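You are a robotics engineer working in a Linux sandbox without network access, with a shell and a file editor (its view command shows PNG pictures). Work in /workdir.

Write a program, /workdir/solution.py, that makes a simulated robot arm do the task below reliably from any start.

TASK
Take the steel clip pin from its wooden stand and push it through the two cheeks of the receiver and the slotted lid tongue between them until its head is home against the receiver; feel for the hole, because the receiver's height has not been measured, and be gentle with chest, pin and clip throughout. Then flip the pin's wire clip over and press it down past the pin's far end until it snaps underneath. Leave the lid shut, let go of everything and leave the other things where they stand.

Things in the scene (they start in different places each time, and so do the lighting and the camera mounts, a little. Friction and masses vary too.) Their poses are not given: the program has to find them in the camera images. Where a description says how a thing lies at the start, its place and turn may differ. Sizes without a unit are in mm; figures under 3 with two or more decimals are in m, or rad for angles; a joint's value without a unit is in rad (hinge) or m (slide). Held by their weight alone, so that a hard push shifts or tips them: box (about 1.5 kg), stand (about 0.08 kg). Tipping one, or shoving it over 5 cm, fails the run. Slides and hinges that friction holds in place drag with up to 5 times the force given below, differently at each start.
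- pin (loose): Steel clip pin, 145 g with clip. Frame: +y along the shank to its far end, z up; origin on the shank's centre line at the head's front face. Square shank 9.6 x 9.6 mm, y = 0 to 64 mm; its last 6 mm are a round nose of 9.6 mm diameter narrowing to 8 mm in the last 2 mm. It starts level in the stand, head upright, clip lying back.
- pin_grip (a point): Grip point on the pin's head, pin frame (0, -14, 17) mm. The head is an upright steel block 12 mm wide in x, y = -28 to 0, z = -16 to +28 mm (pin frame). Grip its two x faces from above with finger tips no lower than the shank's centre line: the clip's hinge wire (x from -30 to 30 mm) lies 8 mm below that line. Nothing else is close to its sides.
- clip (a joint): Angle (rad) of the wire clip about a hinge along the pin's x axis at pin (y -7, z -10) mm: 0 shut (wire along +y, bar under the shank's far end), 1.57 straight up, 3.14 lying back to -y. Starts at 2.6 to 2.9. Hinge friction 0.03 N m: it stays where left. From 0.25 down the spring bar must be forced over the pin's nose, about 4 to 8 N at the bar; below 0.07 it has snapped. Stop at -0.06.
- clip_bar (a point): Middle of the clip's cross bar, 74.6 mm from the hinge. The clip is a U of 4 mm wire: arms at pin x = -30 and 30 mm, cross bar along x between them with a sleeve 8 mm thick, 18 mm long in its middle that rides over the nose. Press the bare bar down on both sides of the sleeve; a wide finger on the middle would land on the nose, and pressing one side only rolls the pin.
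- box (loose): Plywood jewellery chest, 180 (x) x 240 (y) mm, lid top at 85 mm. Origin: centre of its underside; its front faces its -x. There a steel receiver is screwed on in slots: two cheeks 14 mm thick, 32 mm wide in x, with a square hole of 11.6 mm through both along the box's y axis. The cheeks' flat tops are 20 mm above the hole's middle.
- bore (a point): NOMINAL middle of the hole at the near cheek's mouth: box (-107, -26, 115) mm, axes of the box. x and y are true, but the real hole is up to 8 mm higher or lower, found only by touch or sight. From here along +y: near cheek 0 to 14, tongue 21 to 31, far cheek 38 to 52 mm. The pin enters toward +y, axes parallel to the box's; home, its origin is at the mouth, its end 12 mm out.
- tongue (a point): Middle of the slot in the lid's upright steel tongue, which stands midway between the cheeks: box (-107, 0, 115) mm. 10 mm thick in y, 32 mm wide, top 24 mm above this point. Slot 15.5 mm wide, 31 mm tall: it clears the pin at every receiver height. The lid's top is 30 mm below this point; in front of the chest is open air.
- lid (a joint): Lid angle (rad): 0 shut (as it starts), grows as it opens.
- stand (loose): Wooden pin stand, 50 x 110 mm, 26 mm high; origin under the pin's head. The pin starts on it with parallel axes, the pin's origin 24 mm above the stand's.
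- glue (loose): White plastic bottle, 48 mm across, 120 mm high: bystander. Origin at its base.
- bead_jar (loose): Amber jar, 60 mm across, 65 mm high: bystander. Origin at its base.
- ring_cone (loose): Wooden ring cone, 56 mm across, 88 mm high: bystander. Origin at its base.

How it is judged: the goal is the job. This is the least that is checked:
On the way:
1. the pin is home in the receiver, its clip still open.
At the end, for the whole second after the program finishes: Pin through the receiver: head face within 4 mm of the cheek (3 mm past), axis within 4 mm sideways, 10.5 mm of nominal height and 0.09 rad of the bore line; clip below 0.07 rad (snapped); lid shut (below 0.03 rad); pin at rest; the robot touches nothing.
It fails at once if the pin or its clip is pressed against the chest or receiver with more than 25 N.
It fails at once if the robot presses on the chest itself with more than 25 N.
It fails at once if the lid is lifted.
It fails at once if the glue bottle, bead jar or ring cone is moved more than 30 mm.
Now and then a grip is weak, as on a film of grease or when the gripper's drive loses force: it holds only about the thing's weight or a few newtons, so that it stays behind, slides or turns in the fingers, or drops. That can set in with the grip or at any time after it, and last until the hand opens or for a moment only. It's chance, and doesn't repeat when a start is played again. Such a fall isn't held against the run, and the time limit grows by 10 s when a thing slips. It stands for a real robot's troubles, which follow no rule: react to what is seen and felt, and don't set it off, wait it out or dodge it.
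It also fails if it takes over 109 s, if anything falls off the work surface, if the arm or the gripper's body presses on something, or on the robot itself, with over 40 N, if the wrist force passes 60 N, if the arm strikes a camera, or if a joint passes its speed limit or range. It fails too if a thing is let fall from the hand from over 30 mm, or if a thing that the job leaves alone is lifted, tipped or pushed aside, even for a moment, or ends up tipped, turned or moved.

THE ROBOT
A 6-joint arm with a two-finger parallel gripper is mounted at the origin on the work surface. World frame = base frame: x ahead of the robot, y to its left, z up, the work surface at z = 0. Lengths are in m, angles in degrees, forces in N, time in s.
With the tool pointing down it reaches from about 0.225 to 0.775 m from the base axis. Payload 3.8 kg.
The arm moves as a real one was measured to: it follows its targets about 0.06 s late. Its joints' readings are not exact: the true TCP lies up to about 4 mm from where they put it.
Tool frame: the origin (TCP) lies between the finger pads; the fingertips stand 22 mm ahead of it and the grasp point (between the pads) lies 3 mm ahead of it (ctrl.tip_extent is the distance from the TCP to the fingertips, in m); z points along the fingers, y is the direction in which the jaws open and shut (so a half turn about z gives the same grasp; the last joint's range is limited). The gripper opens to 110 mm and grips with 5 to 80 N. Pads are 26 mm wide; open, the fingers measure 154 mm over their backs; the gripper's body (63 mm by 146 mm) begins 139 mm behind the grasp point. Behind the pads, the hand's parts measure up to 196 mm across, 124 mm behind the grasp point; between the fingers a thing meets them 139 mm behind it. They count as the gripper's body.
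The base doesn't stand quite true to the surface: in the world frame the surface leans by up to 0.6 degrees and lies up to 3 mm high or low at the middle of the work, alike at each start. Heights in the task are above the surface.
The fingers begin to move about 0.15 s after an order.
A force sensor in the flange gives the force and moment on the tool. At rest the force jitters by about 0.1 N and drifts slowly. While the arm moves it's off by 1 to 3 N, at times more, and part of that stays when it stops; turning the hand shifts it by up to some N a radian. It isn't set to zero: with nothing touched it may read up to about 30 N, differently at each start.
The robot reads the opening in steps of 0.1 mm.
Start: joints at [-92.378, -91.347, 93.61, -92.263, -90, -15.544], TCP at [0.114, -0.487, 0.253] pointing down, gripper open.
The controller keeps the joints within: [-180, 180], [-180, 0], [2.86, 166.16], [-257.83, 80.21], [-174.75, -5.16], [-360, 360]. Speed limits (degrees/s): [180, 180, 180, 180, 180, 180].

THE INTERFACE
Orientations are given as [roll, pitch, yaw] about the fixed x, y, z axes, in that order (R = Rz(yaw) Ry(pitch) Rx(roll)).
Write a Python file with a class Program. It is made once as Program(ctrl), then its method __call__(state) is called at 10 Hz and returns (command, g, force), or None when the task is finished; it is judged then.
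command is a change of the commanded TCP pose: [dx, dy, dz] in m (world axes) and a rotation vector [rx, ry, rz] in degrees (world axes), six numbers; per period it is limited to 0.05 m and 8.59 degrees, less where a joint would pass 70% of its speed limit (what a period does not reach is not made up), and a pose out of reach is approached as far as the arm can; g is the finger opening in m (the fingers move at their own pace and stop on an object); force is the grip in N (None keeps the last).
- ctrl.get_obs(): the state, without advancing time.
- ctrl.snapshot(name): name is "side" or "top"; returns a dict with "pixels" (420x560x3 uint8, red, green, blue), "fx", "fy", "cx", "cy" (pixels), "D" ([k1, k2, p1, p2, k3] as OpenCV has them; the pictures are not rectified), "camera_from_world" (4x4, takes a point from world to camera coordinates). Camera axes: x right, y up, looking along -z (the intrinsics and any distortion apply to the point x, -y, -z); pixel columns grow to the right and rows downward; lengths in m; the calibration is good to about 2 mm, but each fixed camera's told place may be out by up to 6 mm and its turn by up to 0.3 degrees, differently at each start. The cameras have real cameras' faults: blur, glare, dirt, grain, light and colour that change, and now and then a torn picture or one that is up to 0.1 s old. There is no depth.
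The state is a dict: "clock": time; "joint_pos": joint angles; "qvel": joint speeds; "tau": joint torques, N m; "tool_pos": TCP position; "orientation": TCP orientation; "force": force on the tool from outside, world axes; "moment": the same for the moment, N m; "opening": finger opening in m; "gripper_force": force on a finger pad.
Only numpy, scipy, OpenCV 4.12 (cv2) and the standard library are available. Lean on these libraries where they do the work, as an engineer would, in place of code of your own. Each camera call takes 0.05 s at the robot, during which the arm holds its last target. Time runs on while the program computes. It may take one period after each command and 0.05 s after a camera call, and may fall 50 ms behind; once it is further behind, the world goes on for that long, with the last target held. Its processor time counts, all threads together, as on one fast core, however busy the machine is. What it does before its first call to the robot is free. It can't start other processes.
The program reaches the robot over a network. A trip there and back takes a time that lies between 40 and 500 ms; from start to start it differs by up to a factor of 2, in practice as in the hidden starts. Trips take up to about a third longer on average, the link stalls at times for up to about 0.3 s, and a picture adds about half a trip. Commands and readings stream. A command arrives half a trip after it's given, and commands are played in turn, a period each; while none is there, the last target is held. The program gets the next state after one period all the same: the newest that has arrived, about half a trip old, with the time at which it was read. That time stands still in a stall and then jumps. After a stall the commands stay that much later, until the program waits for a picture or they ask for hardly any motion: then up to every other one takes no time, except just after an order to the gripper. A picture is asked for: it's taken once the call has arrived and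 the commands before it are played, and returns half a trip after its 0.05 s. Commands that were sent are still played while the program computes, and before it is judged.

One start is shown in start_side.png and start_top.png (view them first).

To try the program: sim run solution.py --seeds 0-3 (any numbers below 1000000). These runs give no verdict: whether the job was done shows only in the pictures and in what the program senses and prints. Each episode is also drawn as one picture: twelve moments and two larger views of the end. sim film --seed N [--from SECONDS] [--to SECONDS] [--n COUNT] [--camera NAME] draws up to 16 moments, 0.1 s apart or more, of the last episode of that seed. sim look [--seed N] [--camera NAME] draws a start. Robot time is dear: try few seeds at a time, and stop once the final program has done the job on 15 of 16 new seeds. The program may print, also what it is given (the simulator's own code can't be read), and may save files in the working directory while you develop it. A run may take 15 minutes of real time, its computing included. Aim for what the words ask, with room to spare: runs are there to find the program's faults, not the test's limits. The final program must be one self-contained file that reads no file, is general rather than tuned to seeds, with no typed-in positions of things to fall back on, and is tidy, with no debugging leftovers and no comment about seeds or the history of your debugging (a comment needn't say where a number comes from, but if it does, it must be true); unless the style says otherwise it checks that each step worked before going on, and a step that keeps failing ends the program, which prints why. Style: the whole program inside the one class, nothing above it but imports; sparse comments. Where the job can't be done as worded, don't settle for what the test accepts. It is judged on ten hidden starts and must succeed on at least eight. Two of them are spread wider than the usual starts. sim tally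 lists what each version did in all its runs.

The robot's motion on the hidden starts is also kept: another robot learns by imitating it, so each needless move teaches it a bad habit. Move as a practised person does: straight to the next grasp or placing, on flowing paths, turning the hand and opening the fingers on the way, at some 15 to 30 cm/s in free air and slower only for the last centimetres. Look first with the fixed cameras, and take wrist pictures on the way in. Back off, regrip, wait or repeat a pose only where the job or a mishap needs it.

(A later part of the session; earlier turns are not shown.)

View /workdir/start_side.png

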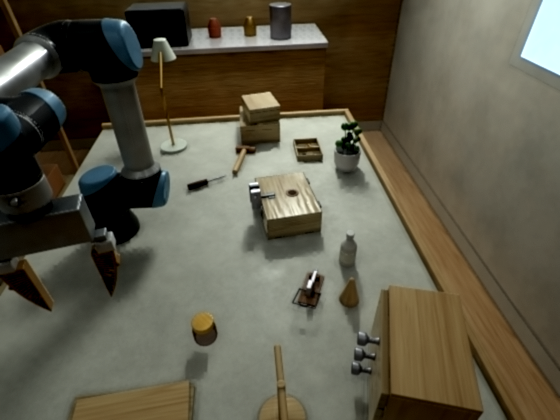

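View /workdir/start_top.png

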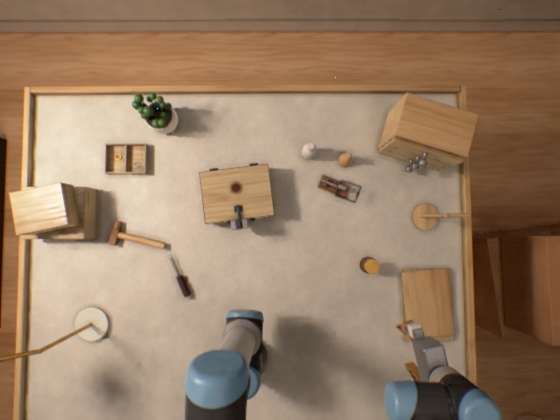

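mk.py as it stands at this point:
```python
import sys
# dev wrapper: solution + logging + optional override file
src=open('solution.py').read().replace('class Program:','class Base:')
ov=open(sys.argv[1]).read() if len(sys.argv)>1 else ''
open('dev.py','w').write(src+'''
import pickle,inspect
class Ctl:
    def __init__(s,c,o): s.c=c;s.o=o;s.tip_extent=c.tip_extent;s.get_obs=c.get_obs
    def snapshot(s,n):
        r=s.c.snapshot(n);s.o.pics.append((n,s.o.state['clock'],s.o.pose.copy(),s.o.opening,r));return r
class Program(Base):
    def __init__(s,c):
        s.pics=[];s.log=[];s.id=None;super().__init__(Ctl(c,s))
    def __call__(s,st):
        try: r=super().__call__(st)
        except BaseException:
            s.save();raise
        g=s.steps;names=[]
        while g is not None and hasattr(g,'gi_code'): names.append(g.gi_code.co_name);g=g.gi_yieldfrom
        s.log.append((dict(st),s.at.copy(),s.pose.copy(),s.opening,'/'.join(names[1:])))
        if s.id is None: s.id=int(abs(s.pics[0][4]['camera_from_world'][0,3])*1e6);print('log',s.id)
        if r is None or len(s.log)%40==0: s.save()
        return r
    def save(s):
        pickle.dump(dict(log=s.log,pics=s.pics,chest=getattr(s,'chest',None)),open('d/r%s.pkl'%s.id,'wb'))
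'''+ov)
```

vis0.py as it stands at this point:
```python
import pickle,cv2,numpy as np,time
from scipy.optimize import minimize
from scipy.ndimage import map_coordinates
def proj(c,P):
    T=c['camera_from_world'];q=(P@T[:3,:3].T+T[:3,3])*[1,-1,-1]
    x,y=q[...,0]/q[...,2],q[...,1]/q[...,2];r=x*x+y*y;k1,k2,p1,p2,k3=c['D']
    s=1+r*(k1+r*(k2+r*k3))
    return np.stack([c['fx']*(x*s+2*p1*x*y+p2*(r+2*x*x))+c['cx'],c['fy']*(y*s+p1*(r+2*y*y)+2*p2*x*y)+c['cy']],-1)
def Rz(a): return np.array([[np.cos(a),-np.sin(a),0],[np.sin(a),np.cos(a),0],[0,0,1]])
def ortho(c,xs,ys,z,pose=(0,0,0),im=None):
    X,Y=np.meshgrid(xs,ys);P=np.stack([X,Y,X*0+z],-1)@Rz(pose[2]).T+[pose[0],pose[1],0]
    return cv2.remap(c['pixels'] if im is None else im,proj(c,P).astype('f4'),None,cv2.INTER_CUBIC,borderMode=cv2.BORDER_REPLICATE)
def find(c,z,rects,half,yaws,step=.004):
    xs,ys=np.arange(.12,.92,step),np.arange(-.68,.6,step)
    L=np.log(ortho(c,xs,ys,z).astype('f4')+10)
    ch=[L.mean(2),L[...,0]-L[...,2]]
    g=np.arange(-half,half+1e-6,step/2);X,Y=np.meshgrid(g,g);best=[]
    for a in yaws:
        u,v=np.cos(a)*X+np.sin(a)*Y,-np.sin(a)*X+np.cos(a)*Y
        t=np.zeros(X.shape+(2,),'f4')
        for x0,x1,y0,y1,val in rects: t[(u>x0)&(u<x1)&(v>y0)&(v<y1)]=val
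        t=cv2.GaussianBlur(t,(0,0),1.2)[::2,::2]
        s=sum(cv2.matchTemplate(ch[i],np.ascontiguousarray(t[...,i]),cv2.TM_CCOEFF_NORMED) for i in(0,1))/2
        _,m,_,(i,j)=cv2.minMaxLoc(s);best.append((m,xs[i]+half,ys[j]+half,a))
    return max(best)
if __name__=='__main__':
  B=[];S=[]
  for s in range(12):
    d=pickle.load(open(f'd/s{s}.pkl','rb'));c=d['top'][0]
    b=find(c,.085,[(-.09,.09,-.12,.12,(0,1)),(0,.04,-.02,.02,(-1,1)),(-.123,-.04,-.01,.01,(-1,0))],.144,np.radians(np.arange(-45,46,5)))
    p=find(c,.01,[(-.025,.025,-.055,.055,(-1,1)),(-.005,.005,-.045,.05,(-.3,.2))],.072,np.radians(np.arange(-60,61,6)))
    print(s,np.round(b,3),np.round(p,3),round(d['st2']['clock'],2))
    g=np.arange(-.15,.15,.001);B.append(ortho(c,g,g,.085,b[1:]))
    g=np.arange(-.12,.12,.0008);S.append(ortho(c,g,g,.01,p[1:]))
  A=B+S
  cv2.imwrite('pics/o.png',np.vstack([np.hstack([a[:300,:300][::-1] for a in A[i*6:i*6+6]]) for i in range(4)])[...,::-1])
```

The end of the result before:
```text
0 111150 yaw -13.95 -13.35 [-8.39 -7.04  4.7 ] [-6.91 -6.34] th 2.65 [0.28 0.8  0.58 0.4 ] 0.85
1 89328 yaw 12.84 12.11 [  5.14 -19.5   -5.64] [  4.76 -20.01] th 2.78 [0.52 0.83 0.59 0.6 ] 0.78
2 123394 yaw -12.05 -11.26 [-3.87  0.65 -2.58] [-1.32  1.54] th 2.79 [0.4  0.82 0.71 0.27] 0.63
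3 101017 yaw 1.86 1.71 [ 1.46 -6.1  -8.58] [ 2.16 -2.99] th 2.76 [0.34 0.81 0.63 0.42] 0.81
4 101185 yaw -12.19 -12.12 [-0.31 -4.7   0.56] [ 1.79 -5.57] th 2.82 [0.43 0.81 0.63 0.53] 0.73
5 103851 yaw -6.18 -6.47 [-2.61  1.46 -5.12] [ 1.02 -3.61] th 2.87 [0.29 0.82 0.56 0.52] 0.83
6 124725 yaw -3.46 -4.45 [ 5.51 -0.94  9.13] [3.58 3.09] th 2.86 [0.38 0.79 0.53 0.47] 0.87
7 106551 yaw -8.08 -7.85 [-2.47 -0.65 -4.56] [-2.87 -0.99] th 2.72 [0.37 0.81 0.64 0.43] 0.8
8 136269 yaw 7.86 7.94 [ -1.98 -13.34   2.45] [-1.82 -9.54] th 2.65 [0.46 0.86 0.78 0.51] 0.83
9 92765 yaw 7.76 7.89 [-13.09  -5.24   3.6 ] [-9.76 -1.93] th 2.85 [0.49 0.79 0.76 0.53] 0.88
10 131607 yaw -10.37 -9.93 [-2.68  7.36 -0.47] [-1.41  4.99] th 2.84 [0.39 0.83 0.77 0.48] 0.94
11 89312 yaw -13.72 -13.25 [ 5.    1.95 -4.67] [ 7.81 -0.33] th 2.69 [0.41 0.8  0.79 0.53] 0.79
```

```bash
cd /workdir; cat > e1.py <<'E'
    def snap(s):
        s.ctrl.snapshot('side');s.ctrl.snapshot('top')
    def probe(s,d,n,v=0.4,lim=3):
        yield from s.wait(5)
        f0=s.state['force'].copy();p0=s.pose.copy()
        for i in range(n):
            if -(s.state['force']-f0)@d>lim: break
            s.pose=s.pose+np.r_[d*v,0,0];yield
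        yield from s.wait(6)
        yield from s.glide((s.pose-np.r_[d*4,0,0],8))
    def job(s):
        s.survey();print(s.chest,s.pin,s.dbg[1][4]);pin=s.pin;B=s.chest
        s.opening=36
        yield from s.glide((s.hand(pin,s.GRIP+[0,-20,130]),280),(s.hand(pin,s.GRIP+[0,0,45]),200))
        yield from s.wait(2);s.snap()
        yield from s.glide((s.hand(pin,s.GRIP),60))
        yield from s.wait(4);s.opening=0
        yield from s.wait(12);s.snap()
        M=np.r_[s.place(B,s.MOUTH),B[3]]
        yield from s.glide((s.hand(pin,s.GRIP+[0,0,60]),120));yield from s.wait(5);s.snap()
        yield from s.glide((s.hand(M,s.GRIP+[0,-110,45]),250),(s.hand(M,s.GRIP+[-32,-54,5]),100))
        yield from s.wait(2);s.snap()
        R=s.rz(B[3])
        yield from s.probe(R[:,0],60)
        yield from s.glide((s.pose+[0,0,35,0,0],80),(s.hand(M,s.GRIP+[0,-54,40]),100),blend=8)
        yield from s.probe(-R[:,2],70)
        yield from s.wait(2);s.snap()
E
python3 mk.py e1.py; sim run dev.py --seeds 0
cat > pl.py <<'E'
import pickle,sys,glob,os,numpy as np
f='d/r%s.pkl'%sys.argv[1] if sys.argv[1]!='-' else max(glob.glob('d/r*.pkl'),key=os.path.getmtime)
d=pickle.load(open(f,'rb'));B=d['chest'];c,s=np.cos(B[3]),np.sin(B[3]);R=np.array([[c,-s,0],[s,c,0],[0,0,1]]);M=R@[-107,-26,115]+B[:3]
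t0,t1=float(sys.argv[2]),float(sys.argv[3]);k=int(sys.argv[4]) if len(sys.argv)>4 else 1
L=[l for l in d['log'] if t0<=l[0]['clock']<=t1];F0=L[0][0]['force'];M0=L[0][0]['moment']
fm=lambda v,f='%6.1f':' '.join(f%x for x in v)
for st,at,pose,op,nm in L[::k]:
    print('%5.2f'%st['clock'],'at',fm((at-M)@R),'lead',fm((pose[:3]-at)@R,'%4.1f'),'F',fm((st['force']-F0)@R,'%5.1f'),'M',fm((st['moment']-M0)@R,'%5.2f'),'g %.1f %.0f'%(st['opening']*1e3,st['gripper_force']),nm)
E
python3 pl.py - 4 40
```

```text
seed 0: ran (25.28 s, 0.34 s of it while the program computed)
  peaks (forces smoothed over 0.04 s; joint_speed as a share of its limit): {'wrist_N': 7.5, 'joint_speed': 0.23}
  printed:
    [ 6.05142974e+02  1.65421396e+02  0.00000000e+00 -2.42984097e-01] [ 6.15006684e+02 -2.47918624e+02  2.40000000e+01 -7.06561572e-02
      2.75663650e+00] 4.728885050939606
    log 111150
seed 0 drawn, picture: /workdir/pics/film_15_0.png
1 run
 4.67 at  218.8 -388.6  -42.0 lead -0.0 -0.0 -8.2 F   0.0   0.0   0.0 M  0.00  0.00  0.00 g 36.1 0 glide
 4.77 at  218.8 -388.6  -42.0 lead -0.0 -0.0 -13.8 F  -0.3   0.0   0.5 M -0.01  0.02  0.00 g 36.1 0 glide
 4.87 at  218.8 -388.7  -43.8 lead -0.1  0.1 -17.8 F   0.0  -0.1   1.0 M -0.01  0.02  0.01 g 36.1 0 glide
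 4.97 at  218.8 -388.6  -48.8 lead -0.1  0.0 -18.6 F   0.3   0.2   0.6 M -0.00  0.02  0.01 g 36.1 0 glide
 5.08 at  218.8 -388.6  -55.0 lead  0.0 -0.0 -18.2 F   0.3  -0.4  -0.8 M -0.01  0.01  0.00 g 36.1 0 glide
 5.17 at  218.8 -388.6  -59.8 lead -0.0  0.1 -19.0 F  -0.2  -1.5  -0.3 M -0.02  0.01  0.03 g 36.1 0 glide
 5.27 at  218.8 -388.6  -65.6 lead -0.0 -0.0 -19.0 F   0.9  -0.7   0.4 M -0.00 -0.01  0.00 g 36.1 0 glide
 5.37 at  218.8 -388.6  -71.3 lead -0.0  0.0 -15.7 F   0.1   0.2   0.5 M  0.00  0.00  0.02 g 36.1 0 glide
 5.47 at  218.8 -388.6  -77.1 lead -0.0 -0.0 -9.9 F  -0.2  -0.1   0.4 M -0.01 -0.00  0.00 g 36.1 0 wait
 5.57 at  218.8 -388.6  -82.7 lead -0.0  0.0 -4.3 F   0.0  -0.6   0.5 M -0.02 -0.02  0.02 g 36.1 0 wait
 5.67 at  218.7 -388.6  -86.4 lead  0.1 -0.0 -0.6 F   0.6   0.2   0.5 M -0.02 -0.04  0.01 g 36.1 0 wait
 5.77 at  218.7 -388.6  -87.1 lead  0.1 -0.0  0.1 F   0.4  -0.0  -0.1 M -0.01 -0.02  0.01 g 36.1 0 wait
 5.87 at  218.8 -388.6  -87.0 lead -0.0  0.0 -0.0 F   0.2   0.1   0.3 M -0.01 -0.02  0.01 g 36.1 0 wait
 5.97 at  218.8 -388.6  -87.0 lead -0.0  0.0 -0.0 F   0.2  -0.2   0.3 M -0.01 -0.01  0.01 g 36.1 0 wait
 6.07 at  218.8 -388.6  -87.0 lead -0.0  0.0 -0.0 F   0.3   0.1   0.4 M -0.01 -0.02  0.01 g 36.1 0 wait
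 6.17 at  218.8 -388.6  -87.0 lead  0.0 -0.0  0.0 F  -0.1   0.1   0.2 M -0.01 -0.01  0.02 g 36.1 0 wait
 6.27 at  218.8 -388.6  -87.0 lead -0.0 -0.0 -0.0 F   0.4  -0.2   0.1 M -0.01 -0.02  0.01 g 19.1 0 wait
 6.37 at  218.8 -388.6  -87.0 lead  0.0  0.0  0.0 F  -0.1  -0.1   0.2 M -0.05  0.05  0.01 g 9.5 60 wait
 6.47 at  218.8 -388.6  -87.0 lead  0.0  0.1 -0.0 F  -0.1   0.0   0.4 M -0.06  0.06 -0.00 g 9.5 60 wait
 6.57 at  218.7 -388.6  -87.0 lead  0.0  0.0  0.0 F   0.1  -0.2  -0.1 M -0.05  0.05  0.02 g 9.5 60 wait
 6.67 at  218.8 -388.6  -87.0 lead -0.0  0.0 -0.0 F   0.0  -0.2   0.0 M -0.04  0.06  0.02 g 9.5 60 wait
 6.77 at  218.8 -388.6  -87.0 lead  0.0  0.0  0.0 F   0.1  -0.1   0.2 M -0.05  0.07  0.01 g 9.5 60 wait
 6.87 at  218.8 -388.6  -87.0 lead -0.0  0.0 -0.0 F  -0.1   0.0   0.1 M -0.06  0.06  0.00 g 9.5 60 wait
 6.97 at  218.8 -388.7  -87.0 lead  0.0  0.1  0.0 F  -0.2  -0.2   0.1 M -0.05  0.06  0.00 g 9.5 60 wait
 7.07 at  218.8 -388.6  -87.0 lead -0.0  0.0  2.2 F   0.1   0.0   0.2 M -0.05  0.06  0.00 g 9.5 60 glide
 7.77 at  218.8 -388.6  -87.0 lead  0.0  0.0  8.7 F   0.2  -0.0   0.2 M -0.05  0.08  0.01 g 9.5 60 glide
 7.87 at  218.8 -388.6  -87.0 lead  0.0  0.0 19.0 F   0.6  -0.1  -1.0 M -0.09 -0.14  0.00 g 9.5 60 glide
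 7.97 at  218.6 -388.5  -85.4 lead  0.2 -0.1 28.4 F   0.3   0.0  -2.8 M -0.05 -0.06  0.01 g 9.5 60 glide
 8.07 at  218.5 -388.5  -80.0 lead  0.3 -0.1 34.0 F  -0.1   0.7  -3.0 M -0.04 -0.06  0.01 g 9.5 60 glide
 8.17 at  218.6 -388.5  -70.7 lead  0.2 -0.1 35.0 F  -0.8  -0.2  -2.3 M -0.03 -0.02  0.01 g 9.5 60 glide
 8.27 at  218.7 -388.6  -59.8 lead  0.1 -0.0 30.5 F   0.3   0.3  -1.4 M -0.04 -0.02  0.02 g 9.5 60 glide
 8.37 at  218.6 -388.6  -49.6 lead  0.2 -0.0 22.6 F  -0.1  -1.2  -2.8 M -0.04 -0.02  0.01 g 9.5 60 glide
 8.47 at  218.7 -388.6  -39.1 lead  0.0 -0.0 12.1 F  -0.6  -0.3  -2.1 M -0.02  0.02  0.00 g 9.5 60 wait
 8.57 at  218.8 -388.6  -31.3 lead -0.0  0.0  4.3 F   0.4   0.2  -2.4 M -0.02  0.04 -0.00 g 9.5 60 wait
 8.67 at  218.8 -388.6  -27.7 lead -0.0  0.0  0.7 F   0.0  -0.4  -2.6 M -0.02  0.02  0.01 g 9.5 60 wait
 8.77 at  218.8 -388.6  -27.0 lead -0.0  0.0 -0.0 F   0.3   0.1  -2.5 M -0.02 -0.01  0.01 g 9.5 60 wait
 8.87 at  218.7 -388.5  -27.2 lead  0.1 -0.0  0.2 F   0.0   0.1  -2.5 M -0.03 -0.01  0.01 g 9.5 60 wait
 8.97 at  218.7 -388.6  -27.2 lead -1.6  2.0  0.8 F  -0.0   0.0  -2.3 M -0.02 -0.03  0.01 g 9.5 60 glide
 9.67 at  218.7 -388.6  -27.2 lead -6.3  7.6  2.4 F  -0.2  -0.2  -2.4 M -0.03 -0.02  0.01 g 9.5 60 glide
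 9.77 at  218.6 -388.5  -27.2 lead -14.1 17.0  5.1 F   0.3  -0.3  -2.2 M -0.11 -0.12  0.01 g 9.5 60 glide
 9.87 at  217.4 -387.1  -26.8 lead -23.7 28.6  8.5 F   0.6  -0.3  -2.3 M -0.05 -0.10  0.01 g 9.5 60 glide
 9.97 at  213.7 -382.8  -25.6 lead -34.0 41.1 12.2 F  -0.2  -0.9  -2.9 M -0.14 -0.17  0.01 g 9.5 60 glide
10.07 at  206.9 -374.5  -23.2 lead -42.6 51.4 15.1 F   1.2   0.1  -2.8 M -0.12 -0.16  0.00 g 9.5 60 glide
10.17 at  196.9 -362.5  -19.7 lead -48.2 58.0 17.0 F   0.2   0.5  -2.5 M -0.11 -0.17  0.01 g 9.5 60 glide
10.27 at  183.9 -346.9  -15.1 lead -50.6 60.9 17.8 F  -0.3  -1.1  -2.8 M -0.10 -0.10  0.02 g 9.5 60 glide
10.37 at  169.0 -328.8   -9.8 lead -51.1 61.4 17.9 F   1.1  -1.4  -3.0 M -0.06 -0.03  0.00 g 9.5 60 glide
10.47 at  153.5 -310.2   -4.4 lead -51.1 61.3 17.9 F   1.5   0.9  -2.0 M -0.03 -0.05 -0.00 g 9.5 60 glide
10.57 at  138.0 -291.6    1.0 lead -51.1 61.3 17.8 F   1.0  -1.2  -1.7 M -0.06 -0.04  0.01 g 9.5 60 glide
10.67 at  122.5 -273.0    6.3 lead -51.1 61.3 17.8 F   2.2  -1.0  -0.2 M -0.06 -0.03  0.01 g 9.5 60 glide
10.77 at  107.1 -254.5   11.7 lead -51.1 61.3 17.8 F  -0.2  -1.5  -1.2 M -0.07 -0.04  0.01 g 9.5 60 glide
10.87 at   91.6 -235.9   17.1 lead -51.1 61.3 17.8 F  -0.1  -1.8  -2.2 M -0.08 -0.04  0.02 g 9.5 60 glide
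10.97 at   76.1 -217.3   22.4 lead -50.7 60.7 17.7 F   1.4   0.1  -2.4 M -0.08 -0.05  0.02 g 9.5 60 glide
11.07 at   60.7 -198.8   27.9 lead -47.6 57.0 16.6 F   1.8  -0.2  -2.9 M -0.09 -0.04  0.00 g 9.5 60 glide
11.17 at   45.2 -180.2   33.2 lead -41.3 49.8 13.4 F  -1.0  -0.1  -2.7 M -0.09 -0.03  0.01 g 9.5 60 glide
11.27 at   30.1 -162.0   38.5 lead -32.1 40.0  6.4 F  -0.0  -0.3  -1.2 M -0.03  0.05  0.01 g 9.5 60 glide
11.37 at   16.9 -146.2   43.1 lead -23.6 31.9 -2.4 F   0.2  -0.7  -1.9 M -0.02  0.08  0.01 g 9.5 60 glide
11.47 at    6.7 -133.8   45.9 lead -17.6 26.8 -10.5 F   0.3  -0.5  -3.1 M -0.02  0.12  0.01 g 9.5 60 glide
11.57 at   -0.2 -124.5   45.6 lead -14.9 24.8 -15.4 F   0.3  -0.1  -1.6 M -0.06  0.05  0.01 g 9.5 60 glide
11.67 at   -5.2 -116.6   42.0 lead -14.0 24.4 -17.1 F   1.0  -1.3  -1.1 M -0.10 -0.02 -0.00 g 9.5 60 glide
11.77 at   -9.6 -109.2   37.0 lead -13.8 24.3 -17.3 F   1.0  -1.3  -1.6 M -0.11 -0.03  0.00 g 9.5 60 glide
11.87 at  -13.9 -101.9   31.7 lead -13.8 24.3 -17.2 F   0.1  -1.2  -1.8 M -0.10 -0.03  0.02 g 9.5 60 glide
11.97 at  -18.0  -94.6   26.4 lead -12.9 22.6 -16.0 F   1.4  -0.6  -2.3 M -0.11 -0.05  0.00 g 9.5 60 glide
12.07 at  -22.3  -87.2   21.2 lead -9.7 17.2 -12.2 F   1.6  -0.6  -2.0 M -0.10 -0.04  0.02 g 9.5 60 glide
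12.17 at  -26.5  -79.9   15.9 lead -5.5  9.9 -6.9 F   1.0  -0.4  -2.7 M -0.06 -0.03  0.01 g 9.5 60 wait
12.27 at  -30.0  -73.7   11.5 lead -2.0  3.7 -2.5 F   0.3   0.3  -2.2 M  0.02 -0.00  0.01 g 9.5 60 wait
12.37 at  -31.9  -70.6    9.3 lead -0.1  0.6 -0.3 F   0.9   0.4  -2.0 M -0.03 -0.02 -0.00 g 9.5 60 probe/wait
13.07 at  -32.1  -70.0    8.9 lead  0.1  0.0  0.1 F   1.1  -0.3  -2.0 M -0.10 -0.03  0.01 g 9.5 60 probe/wait
13.18 at  -32.1  -70.1    8.9 lead  0.1  0.1  0.1 F   0.9  -0.3  -1.7 M -0.11 -0.02  0.01 g 9.5 60 probe/wait
13.28 at  -32.1  -70.0    8.9 lead  0.1  0.0  0.1 F   1.0  -0.3  -1.8 M -0.11 -0.04  0.02 g 9.5 60 probe/wait
13.38 at  -32.1  -70.0    8.9 lead  0.1  0.0  0.1 F   1.2  -0.3  -1.7 M -0.09 -0.04  0.02 g 9.5 60 probe/wait
13.47 at  -32.1  -70.1    8.9 lead  0.5  0.1  0.1 F   0.9  -0.6  -1.7 M -0.11 -0.03  0.01 g 9.5 60 probe
13.57 at  -32.1  -70.0    8.9 lead  0.9  0.0  0.1 F   1.1  -0.5  -1.8 M -0.11 -0.03 -0.00 g 9.5 60 probe
13.68 at  -32.0  -70.0    8.9 lead  1.2  0.0  0.1 F   0.8  -0.2  -1.6 M -0.11 -0.01  0.01 g 9.5 60 probe
13.78 at  -31.8  -70.1    8.9 lead  1.4  0.1  0.1 F   0.9  -0.3  -1.5 M -0.10 -0.04 -0.00 g 9.5 60 probe
13.88 at  -31.4  -70.1    8.9 lead  1.4  0.1  0.1 F   0.7  -0.2  -1.5 M -0.08 -0.02 -0.01 g 9.5 60 probe
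13.97 at  -31.0  -70.0    8.9 lead  1.4  0.0  0.1 F   0.2  -0.3  -1.1 M -0.10 -0.03  0.01 g 9.5 60 probe
14.07 at  -30.6  -70.0    8.9 lead  1.4  0.0  0.1 F   0.7   0.0  -1.6 M -0.09 -0.01  0.01 g 9.5 60 probe
14.18 at  -30.2  -70.0    8.9 lead  1.4  0.0  0.1 F   0.3   0.1  -1.6 M -0.09 -0.01 -0.00 g 9.5 60 probe
14.28 at  -29.8  -70.0    8.9 lead  1.4  0.0  0.1 F   0.6  -0.2  -1.6 M -0.10 -0.03  0.01 g 9.5 60 probe
14.38 at  -29.4  -70.1    8.9 lead  1.4  0.1  0.1 F   0.5  -0.2  -1.4 M -0.09 -0.02  0.00 g 9.5 60 probe
14.47 at  -29.0  -70.0    8.9 lead  1.4  0.0  0.1 F   0.6  -0.2  -1.6 M -0.10 -0.02  0.01 g 9.5 60 probe
14.57 at  -28.6  -70.0    8.9 lead  1.4  0.0  0.1 F   0.5  -0.4  -1.5 M -0.10 -0.02  0.01 g 9.5 60 probe
14.68 at  -28.2  -70.0    8.9 lead  1.4  0.0  0.1 F   0.5  -0.2  -2.0 M -0.09 -0.02  0.01 g 9.5 60 probe
14.78 at  -27.8  -70.0    8.9 lead  1.4  0.0  0.1 F   0.7  -0.2  -1.8 M -0.10 -0.02 -0.01 g 9.5 60 probe
14.88 at  -27.4  -70.1    8.9 lead  1.4  0.1  0.1 F   0.6  -0.4  -2.0 M -0.10 -0.03 -0.00 g 9.5 60 probe
14.97 at  -27.0  -70.0    8.9 lead  1.4  0.0  0.1 F   0.4  -0.1  -1.9 M -0.10 -0.02  0.01 g 9.5 60 probe
15.07 at  -26.6  -70.1    8.9 lead  1.4  0.1  0.1 F   0.4  -0.2  -1.7 M -0.10 -0.01  0.01 g 9.5 60 probe
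15.18 at  -26.2  -70.0    8.9 lead  1.4  0.0  0.1 F   0.3  -0.2  -1.6 M -0.09 -0.02  0.01 g 9.5 60 probe
15.28 at  -25.9  -70.0    8.8 lead  1.5  0.0  0.2 F   0.6  -0.4  -1.9 M -0.10 -0.03 -0.00 g 9.5 60 probe
15.38 at  -25.4  -70.1    8.9 lead  1.4  0.1  0.1 F   0.6  -0.4  -1.9 M -0.11 -0.02  0.00 g 9.5 60 probe
15.47 at  -25.1  -70.0    8.9 lead  1.5  0.0  0.1 F   0.4  -0.5  -2.1 M -0.11 -0.01 -0.00 g 9.5 60 probe
15.57 at  -24.6  -70.0    8.9 lead  1.4  0.0  0.1 F   0.4  -0.7  -1.5 M -0.11 -0.01  0.01 g 9.5 60 probe
15.68 at  -24.2  -70.0    8.9 lead  1.4  0.0  0.1 F   1.0  -0.3  -1.8 M -0.10 -0.01 -0.01 g 9.5 60 probe
15.78 at  -23.8  -70.0    8.9 lead  1.4  0.0  0.1 F   0.5  -0.1  -2.2 M -0.09 -0.02  0.01 g 9.5 60 probe
15.88 at  -23.5  -70.0    8.9 lead  1.5  0.0  0.1 F   0.5  -0.3  -1.7 M -0.09 -0.01  0.01 g 9.5 60 probe
15.97 at  -23.1  -70.1    8.9 lead  1.5  0.1  0.1 F  -1.3  -0.0  -1.5 M -0.16  0.47  0.11 g 9.5 60 probe
16.07 at  -22.9  -70.1    8.8 lead  1.3  0.1  0.2 F  -2.3  -0.7  -0.8 M -0.25  0.89  0.19 g 9.5 60 probe/wait
16.18 at  -22.6  -70.1    8.7 lead  1.0  0.1  0.3 F  -3.6  -1.0  -0.5 M -0.34  1.31  0.27 g 9.5 60 probe/wait
16.27 at  -22.4  -70.1    8.7 lead  0.8  0.1  0.3 F  -4.6  -1.4  -0.1 M -0.42  1.72  0.36 g 9.5 60 probe/wait
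16.38 at  -22.3  -70.1    8.6 lead  0.7  0.1  0.4 F  -5.1  -1.7  -0.2 M -0.44  1.82  0.38 g 9.5 60 probe/wait
16.40 at  -22.3  -70.1    8.7 lead  0.7  0.1  0.3 F  -5.2  -1.6  -0.1 M -0.45  1.81  0.39 g 9.5 60 probe/wait
16.57 at  -22.3  -70.1    8.6 lead  0.7  0.1  0.4 F  -5.0  -1.4  -0.1 M -0.44  1.79  0.38 g 9.5 60 probe/wait
16.68 at  -22.3  -70.1    8.7 lead  0.2  0.1  0.3 F  -4.9  -1.4   0.1 M -0.44  1.80  0.38 g 9.5 60 probe/glide
16.77 at  -22.3  -70.1    8.6 lead -0.5  0.1  0.4 F  -4.9  -1.4   0.1 M -0.44  1.80  0.38 g 9.5 60 probe/glide
16.88 at  -22.3  -70.1    8.7 lead -1.3  0.1  0.3 F  -5.0  -1.2  -0.1 M -0.44  1.81  0.39 g 9.5 60 probe/glide
16.98 at  -22.4  -70.1    8.7 lead -1.9  0.1  0.3 F  -4.0  -1.2  -0.3 M -0.37  1.45  0.31 g 9.5 60 probe/glide
17.07 at  -22.9  -70.0    8.8 lead -2.3  0.0  0.2 F  -2.0  -0.2  -0.8 M -0.17  0.81  0.17 g 9.5 60 probe/glide
17.18 at  -23.4  -70.0    8.9 lead -2.2  0.0  0.1 F   0.4   0.2  -1.6 M -0.05  0.05  0.01 g 9.5 60 probe/glide
17.27 at  -24.1  -70.0    8.8 lead -1.5  0.0  2.6 F   0.9  -0.0  -2.0 M -0.09 -0.04 -0.00 g 9.5 60 glide
17.38 at  -24.8  -70.0    8.9 lead -0.8  0.0  9.1 F   1.1  -0.4  -2.2 M -0.10 -0.04  0.00 g 9.5 60 glide
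17.48 at  -25.4  -70.1    8.9 lead -0.2  0.1 16.7 F   1.0   0.0  -2.2 M -0.11 -0.04 -0.00 g 9.5 60 glide
17.57 at  -25.8  -70.1    9.9 lead  0.2  0.1 23.3 F   0.4  -0.2  -3.0 M -0.11 -0.03 -0.01 g 9.5 60 glide
17.68 at  -25.9  -70.0   14.1 lead  0.3  0.0 26.6 F  -0.0   0.2  -3.1 M -0.11 -0.02  0.01 g 9.5 60 glide
17.77 at  -25.8  -70.1   21.2 lead  7.0  0.1 22.8 F   0.5   0.3  -2.7 M -0.09 -0.03  0.00 g 9.5 60 glide
17.88 at  -25.7  -70.1   28.8 lead 16.4  0.1 15.2 F   1.1   0.5  -3.0 M -0.10 -0.04 -0.00 g 9.5 60 glide
17.98 at  -25.7  -70.0   36.4 lead 23.2  0.0  7.6 F   0.2   0.4  -1.6 M -0.09 -0.04  0.01 g 9.5 60 glide
18.07 at  -22.5  -70.0   42.2 lead 22.5 -0.0  1.8 F   0.1   0.8  -1.5 M -0.08  0.06  0.00 g 9.5 60 glide
18.18 at  -14.5  -69.9   44.1 lead 14.5 -0.1 -0.1 F   0.4  -0.5  -2.6 M -0.07  0.00  0.01 g 9.5 60 probe/wait
18.27 at   -6.3  -70.0   44.0 lead  6.3  0.0  0.0 F   0.7  -0.4  -2.0 M -0.10 -0.05  0.01 g 9.5 60 probe/wait
18.38 at   -1.4  -70.1   43.8 lead  1.4  0.1  0.2 F   0.8   0.0  -1.3 M -0.11 -0.08  0.02 g 9.5 60 probe/wait
18.48 at   -0.0  -70.0   43.8 lead  0.0  0.0  0.2 F   0.8  -0.4  -1.7 M -0.10 -0.05  0.02 g 9.5 60 probe/wait
18.57 at   -0.1  -70.0   43.8 lead  0.1  0.0  0.2 F   0.5  -0.4  -1.3 M -0.10 -0.02  0.01 g 9.5 60 probe/wait
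18.68 at   -0.1  -70.1   43.9 lead  0.1  0.1 -0.3 F   0.7  -0.3  -1.6 M -0.10 -0.01  0.01 g 9.5 60 probe
18.77 at   -0.1  -70.0   43.9 lead  0.1  0.0 -0.7 F   0.4  -0.5  -1.8 M -0.09 -0.02  0.00 g 9.5 60 probe
18.88 at   -0.1  -70.0   43.9 lead  0.1  0.0 -1.1 F   0.5  -0.5  -1.8 M -0.10 -0.02  0.01 g 9.5 60 probe
18.98 at   -0.1  -70.0   43.7 lead  0.1  0.0 -1.3 F   0.3  -0.7  -1.9 M -0.11 -0.01  0.00 g 9.5 60 probe
19.07 at   -0.1  -70.1   43.3 lead  0.1  0.1 -1.3 F   0.8  -0.8  -1.8 M -0.09 -0.03  0.01 g 9.5 60 probe
19.18 at   -0.1  -70.1   42.9 lead  0.1  0.1 -1.3 F   0.6  -0.0  -1.6 M -0.09 -0.02  0.01 g 9.5 60 probe
19.27 at   -0.1  -70.0   42.5 lead  0.1  0.0 -1.3 F   0.5  -0.2  -1.6 M -0.09 -0.02  0.02 g 9.5 60 probe
19.38 at   -0.1  -70.1   42.1 lead  0.1  0.1 -1.3 F   0.4  -0.3  -2.0 M -0.09 -0.02 -0.00 g 9.5 60 probe
19.48 at   -0.1  -70.0   41.7 lead  0.1  0.0 -1.3 F   0.6  -0.3  -2.1 M -0.10 -0.03  0.01 g 9.5 60 probe
19.57 at   -0.1  -70.0   41.3 lead  0.1  0.0 -1.3 F   1.1   0.1  -1.6 M -0.09 -0.04 -0.00 g 9.5 60 probe
19.68 at   -0.1  -70.0   40.9 lead  0.1  0.0 -1.3 F   0.8  -0.1  -1.7 M -0.09 -0.02 -0.00 g 9.5 60 probe
19.77 at   -0.1  -70.0   40.5 lead  0.1  0.0 -1.3 F   0.7  -0.0  -1.4 M -0.07 -0.02 -0.00 g 9.5 60 probe
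19.88 at   -0.1  -70.0   40.1 lead  0.1  0.0 -1.3 F   0.5  -0.3  -1.5 M -0.08 -0.03  0.01 g 9.5 60 probe
19.98 at   -0.1  -70.0   39.7 lead  0.1  0.0 -1.3 F   0.9  -0.3  -1.5 M -0.10 -0.03  0.01 g 9.5 60 probe
20.07 at   -0.1  -70.0   39.3 lead  0.1  0.0 -1.3 F   0.9   0.2  -1.4 M -0.08 -0.01 -0.01 g 9.5 60 probe
20.18 at   -0.1  -70.0   38.9 lead  0.1  0.0 -1.3 F   1.2   0.1  -1.0 M -0.08 -0.04  0.00 g 9.5 60 probe
20.27 at   -0.1  -70.0   38.5 lead  0.1  0.0 -1.3 F   1.0  -0.2  -1.5 M -0.09 -0.03  0.00 g 9.5 60 probe
20.38 at   -0.1  -70.1   38.1 lead  0.1  0.1 -1.3 F   1.0  -0.2  -1.4 M -0.09 -0.04  0.00 g 9.5 60 probe
20.48 at   -0.1  -70.0   37.7 lead  0.1  0.0 -1.3 F   1.1  -0.0  -1.3 M -0.09 -0.04 -0.00 g 9.5 60 probe
20.57 at   -0.1  -70.0   37.3 lead  0.1  0.0 -1.3 F   1.4  -0.0  -1.5 M -0.08 -0.03  0.00 g 9.5 60 probe
20.68 at   -0.1  -70.0   36.9 lead  0.1  0.0 -1.3 F   1.3   0.0  -1.7 M -0.08 -0.05  0.00 g 9.5 60 probe
20.77 at   -0.1  -70.0   36.5 lead  0.1  0.0 -1.3 F   0.9  -0.2  -1.5 M -0.08 -0.04  0.01 g 9.5 60 probe
20.88 at   -0.1  -70.0   36.1 lead  0.1  0.0 -1.3 F   1.3  -0.3  -1.3 M -0.09 -0.04  0.00 g 9.5 60 probe
20.98 at   -0.1  -70.1   35.7 lead  0.1  0.1 -1.3 F   1.2  -0.1  -1.7 M -0.09 -0.03 -0.00 g 9.5 60 probe
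21.07 at   -0.1  -70.1   35.3 lead  0.1  0.1 -1.3 F   1.2   0.0  -1.6 M -0.07 -0.03 -0.00 g 9.5 60 probe
21.18 at   -0.1  -70.0   34.9 lead  0.1  0.0 -1.3 F   0.8  -0.2  -1.2 M -0.10 -0.02  0.00 g 9.5 60 probe
21.27 at   -0.1  -70.0   34.5 lead  0.1  0.0 -1.3 F   1.0   0.3  -1.1 M -0.09 -0.03 -0.01 g 9.5 60 probe
21.38 at   -0.1  -70.1   34.1 lead  0.1  0.1 -1.3 F   0.7  -0.0  -0.9 M -0.09 -0.03 -0.00 g 9.5 60 probe
21.48 at   -0.1  -70.0   33.7 lead  0.1  0.0 -1.3 F   0.7   0.2  -1.1 M -0.08 -0.03 -0.00 g 9.5 60 probe
21.57 at   -0.1  -70.0   33.3 lead  0.1  0.0 -1.3 F   0.9   0.4  -1.5 M -0.08 -0.03  0.01 g 9.5 60 probe
21.68 at   -0.1  -70.0   32.9 lead  0.1  0.0 -1.3 F   0.6  -0.3  -1.0 M -0.13  0.04  0.02 g 9.5 60 probe
21.77 at   -0.0  -70.1   32.6 lead  0.0  0.1 -1.4 F   0.3  -0.8   1.0 M -0.27  0.21  0.04 g 9.5 60 probe
21.88 at    0.0  -70.1   32.3 lead -0.0  0.1 -1.1 F  -0.2  -1.9   2.4 M -0.42  0.35  0.08 g 9.5 60 probe/wait
21.98 at    0.1  -70.2   32.0 lead -0.1  0.2 -0.8 F  -0.6  -2.3   4.8 M -0.56  0.49  0.10 g 9.5 60 probe/wait
22.07 at    0.1  -70.2   31.7 lead -0.1  0.2 -0.5 F  -1.1  -3.2   6.2 M -0.67  0.63  0.13 g 9.5 60 probe/wait
22.18 at    0.2  -70.2   31.6 lead -0.2  0.2 -0.4 F  -1.4  -3.4   6.9 M -0.75  0.68  0.14 g 9.5 60 probe/wait
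22.27 at    0.1  -70.2   31.5 lead -0.1  0.2 -0.3 F  -1.3  -3.4   6.5 M -0.74  0.69  0.14 g 9.5 60 probe/wait
22.38 at    0.2  -70.2   31.6 lead -0.2  0.2 -0.4 F  -0.9  -3.2   6.6 M -0.73  0.69  0.14 g 9.5 60 probe/wait
22.48 at    0.2  -70.3   31.6 lead -0.2  0.3  0.1 F  -0.8  -3.1   6.6 M -0.73  0.68  0.16 g 9.5 60 probe/glide
22.57 at    0.2  -70.2   31.6 lead -0.2  0.2  0.8 F  -1.5  -3.1   6.6 M -0.74  0.70  0.13 g 9.5 60 probe/glide
22.68 at    0.2  -70.3   31.6 lead -0.2  0.3  1.6 F  -1.1  -3.7   6.5 M -0.74  0.70  0.13 g 9.5 60 probe/glide
22.77 at    0.2  -70.2   31.7 lead -0.2  0.2  2.2 F  -0.7  -2.8   5.1 M -0.59  0.56  0.11 g 9.5 60 probe/glide
22.88 at    0.1  -70.2   32.2 lead -0.1  0.2  2.5 F  -0.5  -1.0   2.6 M -0.37  0.39  0.09 g 9.5 60 probe/glide
22.98 at   -0.0  -70.1   32.8 lead  0.0  0.1  2.4 F   0.3   0.2  -0.8 M -0.11  0.12  0.02 g 9.5 60 probe/glide
23.07 at   -0.1  -70.0   33.4 lead  0.1  0.0  1.8 F   1.0  -0.3  -1.4 M -0.09 -0.03  0.00 g 9.5 60 wait
23.18 at   -0.1  -70.1   34.2 lead  0.1  0.1  1.0 F   0.5  -0.0  -2.0 M -0.09 -0.03 -0.00 g 9.5 60 wait
23.27 at   -0.1  -70.0   34.8 lead  0.1  0.0  0.4 F   0.6   0.2  -2.1 M -0.09 -0.02  0.00 g 9.5 60
```

```bash
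cd /workdir; cat > vp.py <<'E'
import pickle,sys,glob,os,cv2,numpy as np,solution
f='d/r%s.pkl'%sys.argv[1] if sys.argv[1]!='-' else max(glob.glob('d/r*.pkl'),key=os.path.getmtime)
d=pickle.load(open(f,'rb'));V=[]
for n,t,pose,op,c in d['pics'][int(sys.argv[2]):]:
    u=solution.Program.project(c,pose[:3]+[0,0,20])
    im=cv2.resize(cv2.getRectSubPix(c['pixels'],(80,80),tuple(u)),(480,480),interpolation=cv2.INTER_CUBIC)
    cv2.putText(im,'%s %.1f'%(n,t),(5,20),0,.7,(255,0,0),2);V.append(im)
while len(V)%4:V.append(V[0]*0)
cv2.imwrite('pics/o.png',np.vstack([np.hstack(V[i:i+4]) for i in range(0,len(V),4)])[...,::-1])
E
python3 vp.py - 2
```

View /workdir/pics/o.png

View /workdir/pics/film_15_0.png

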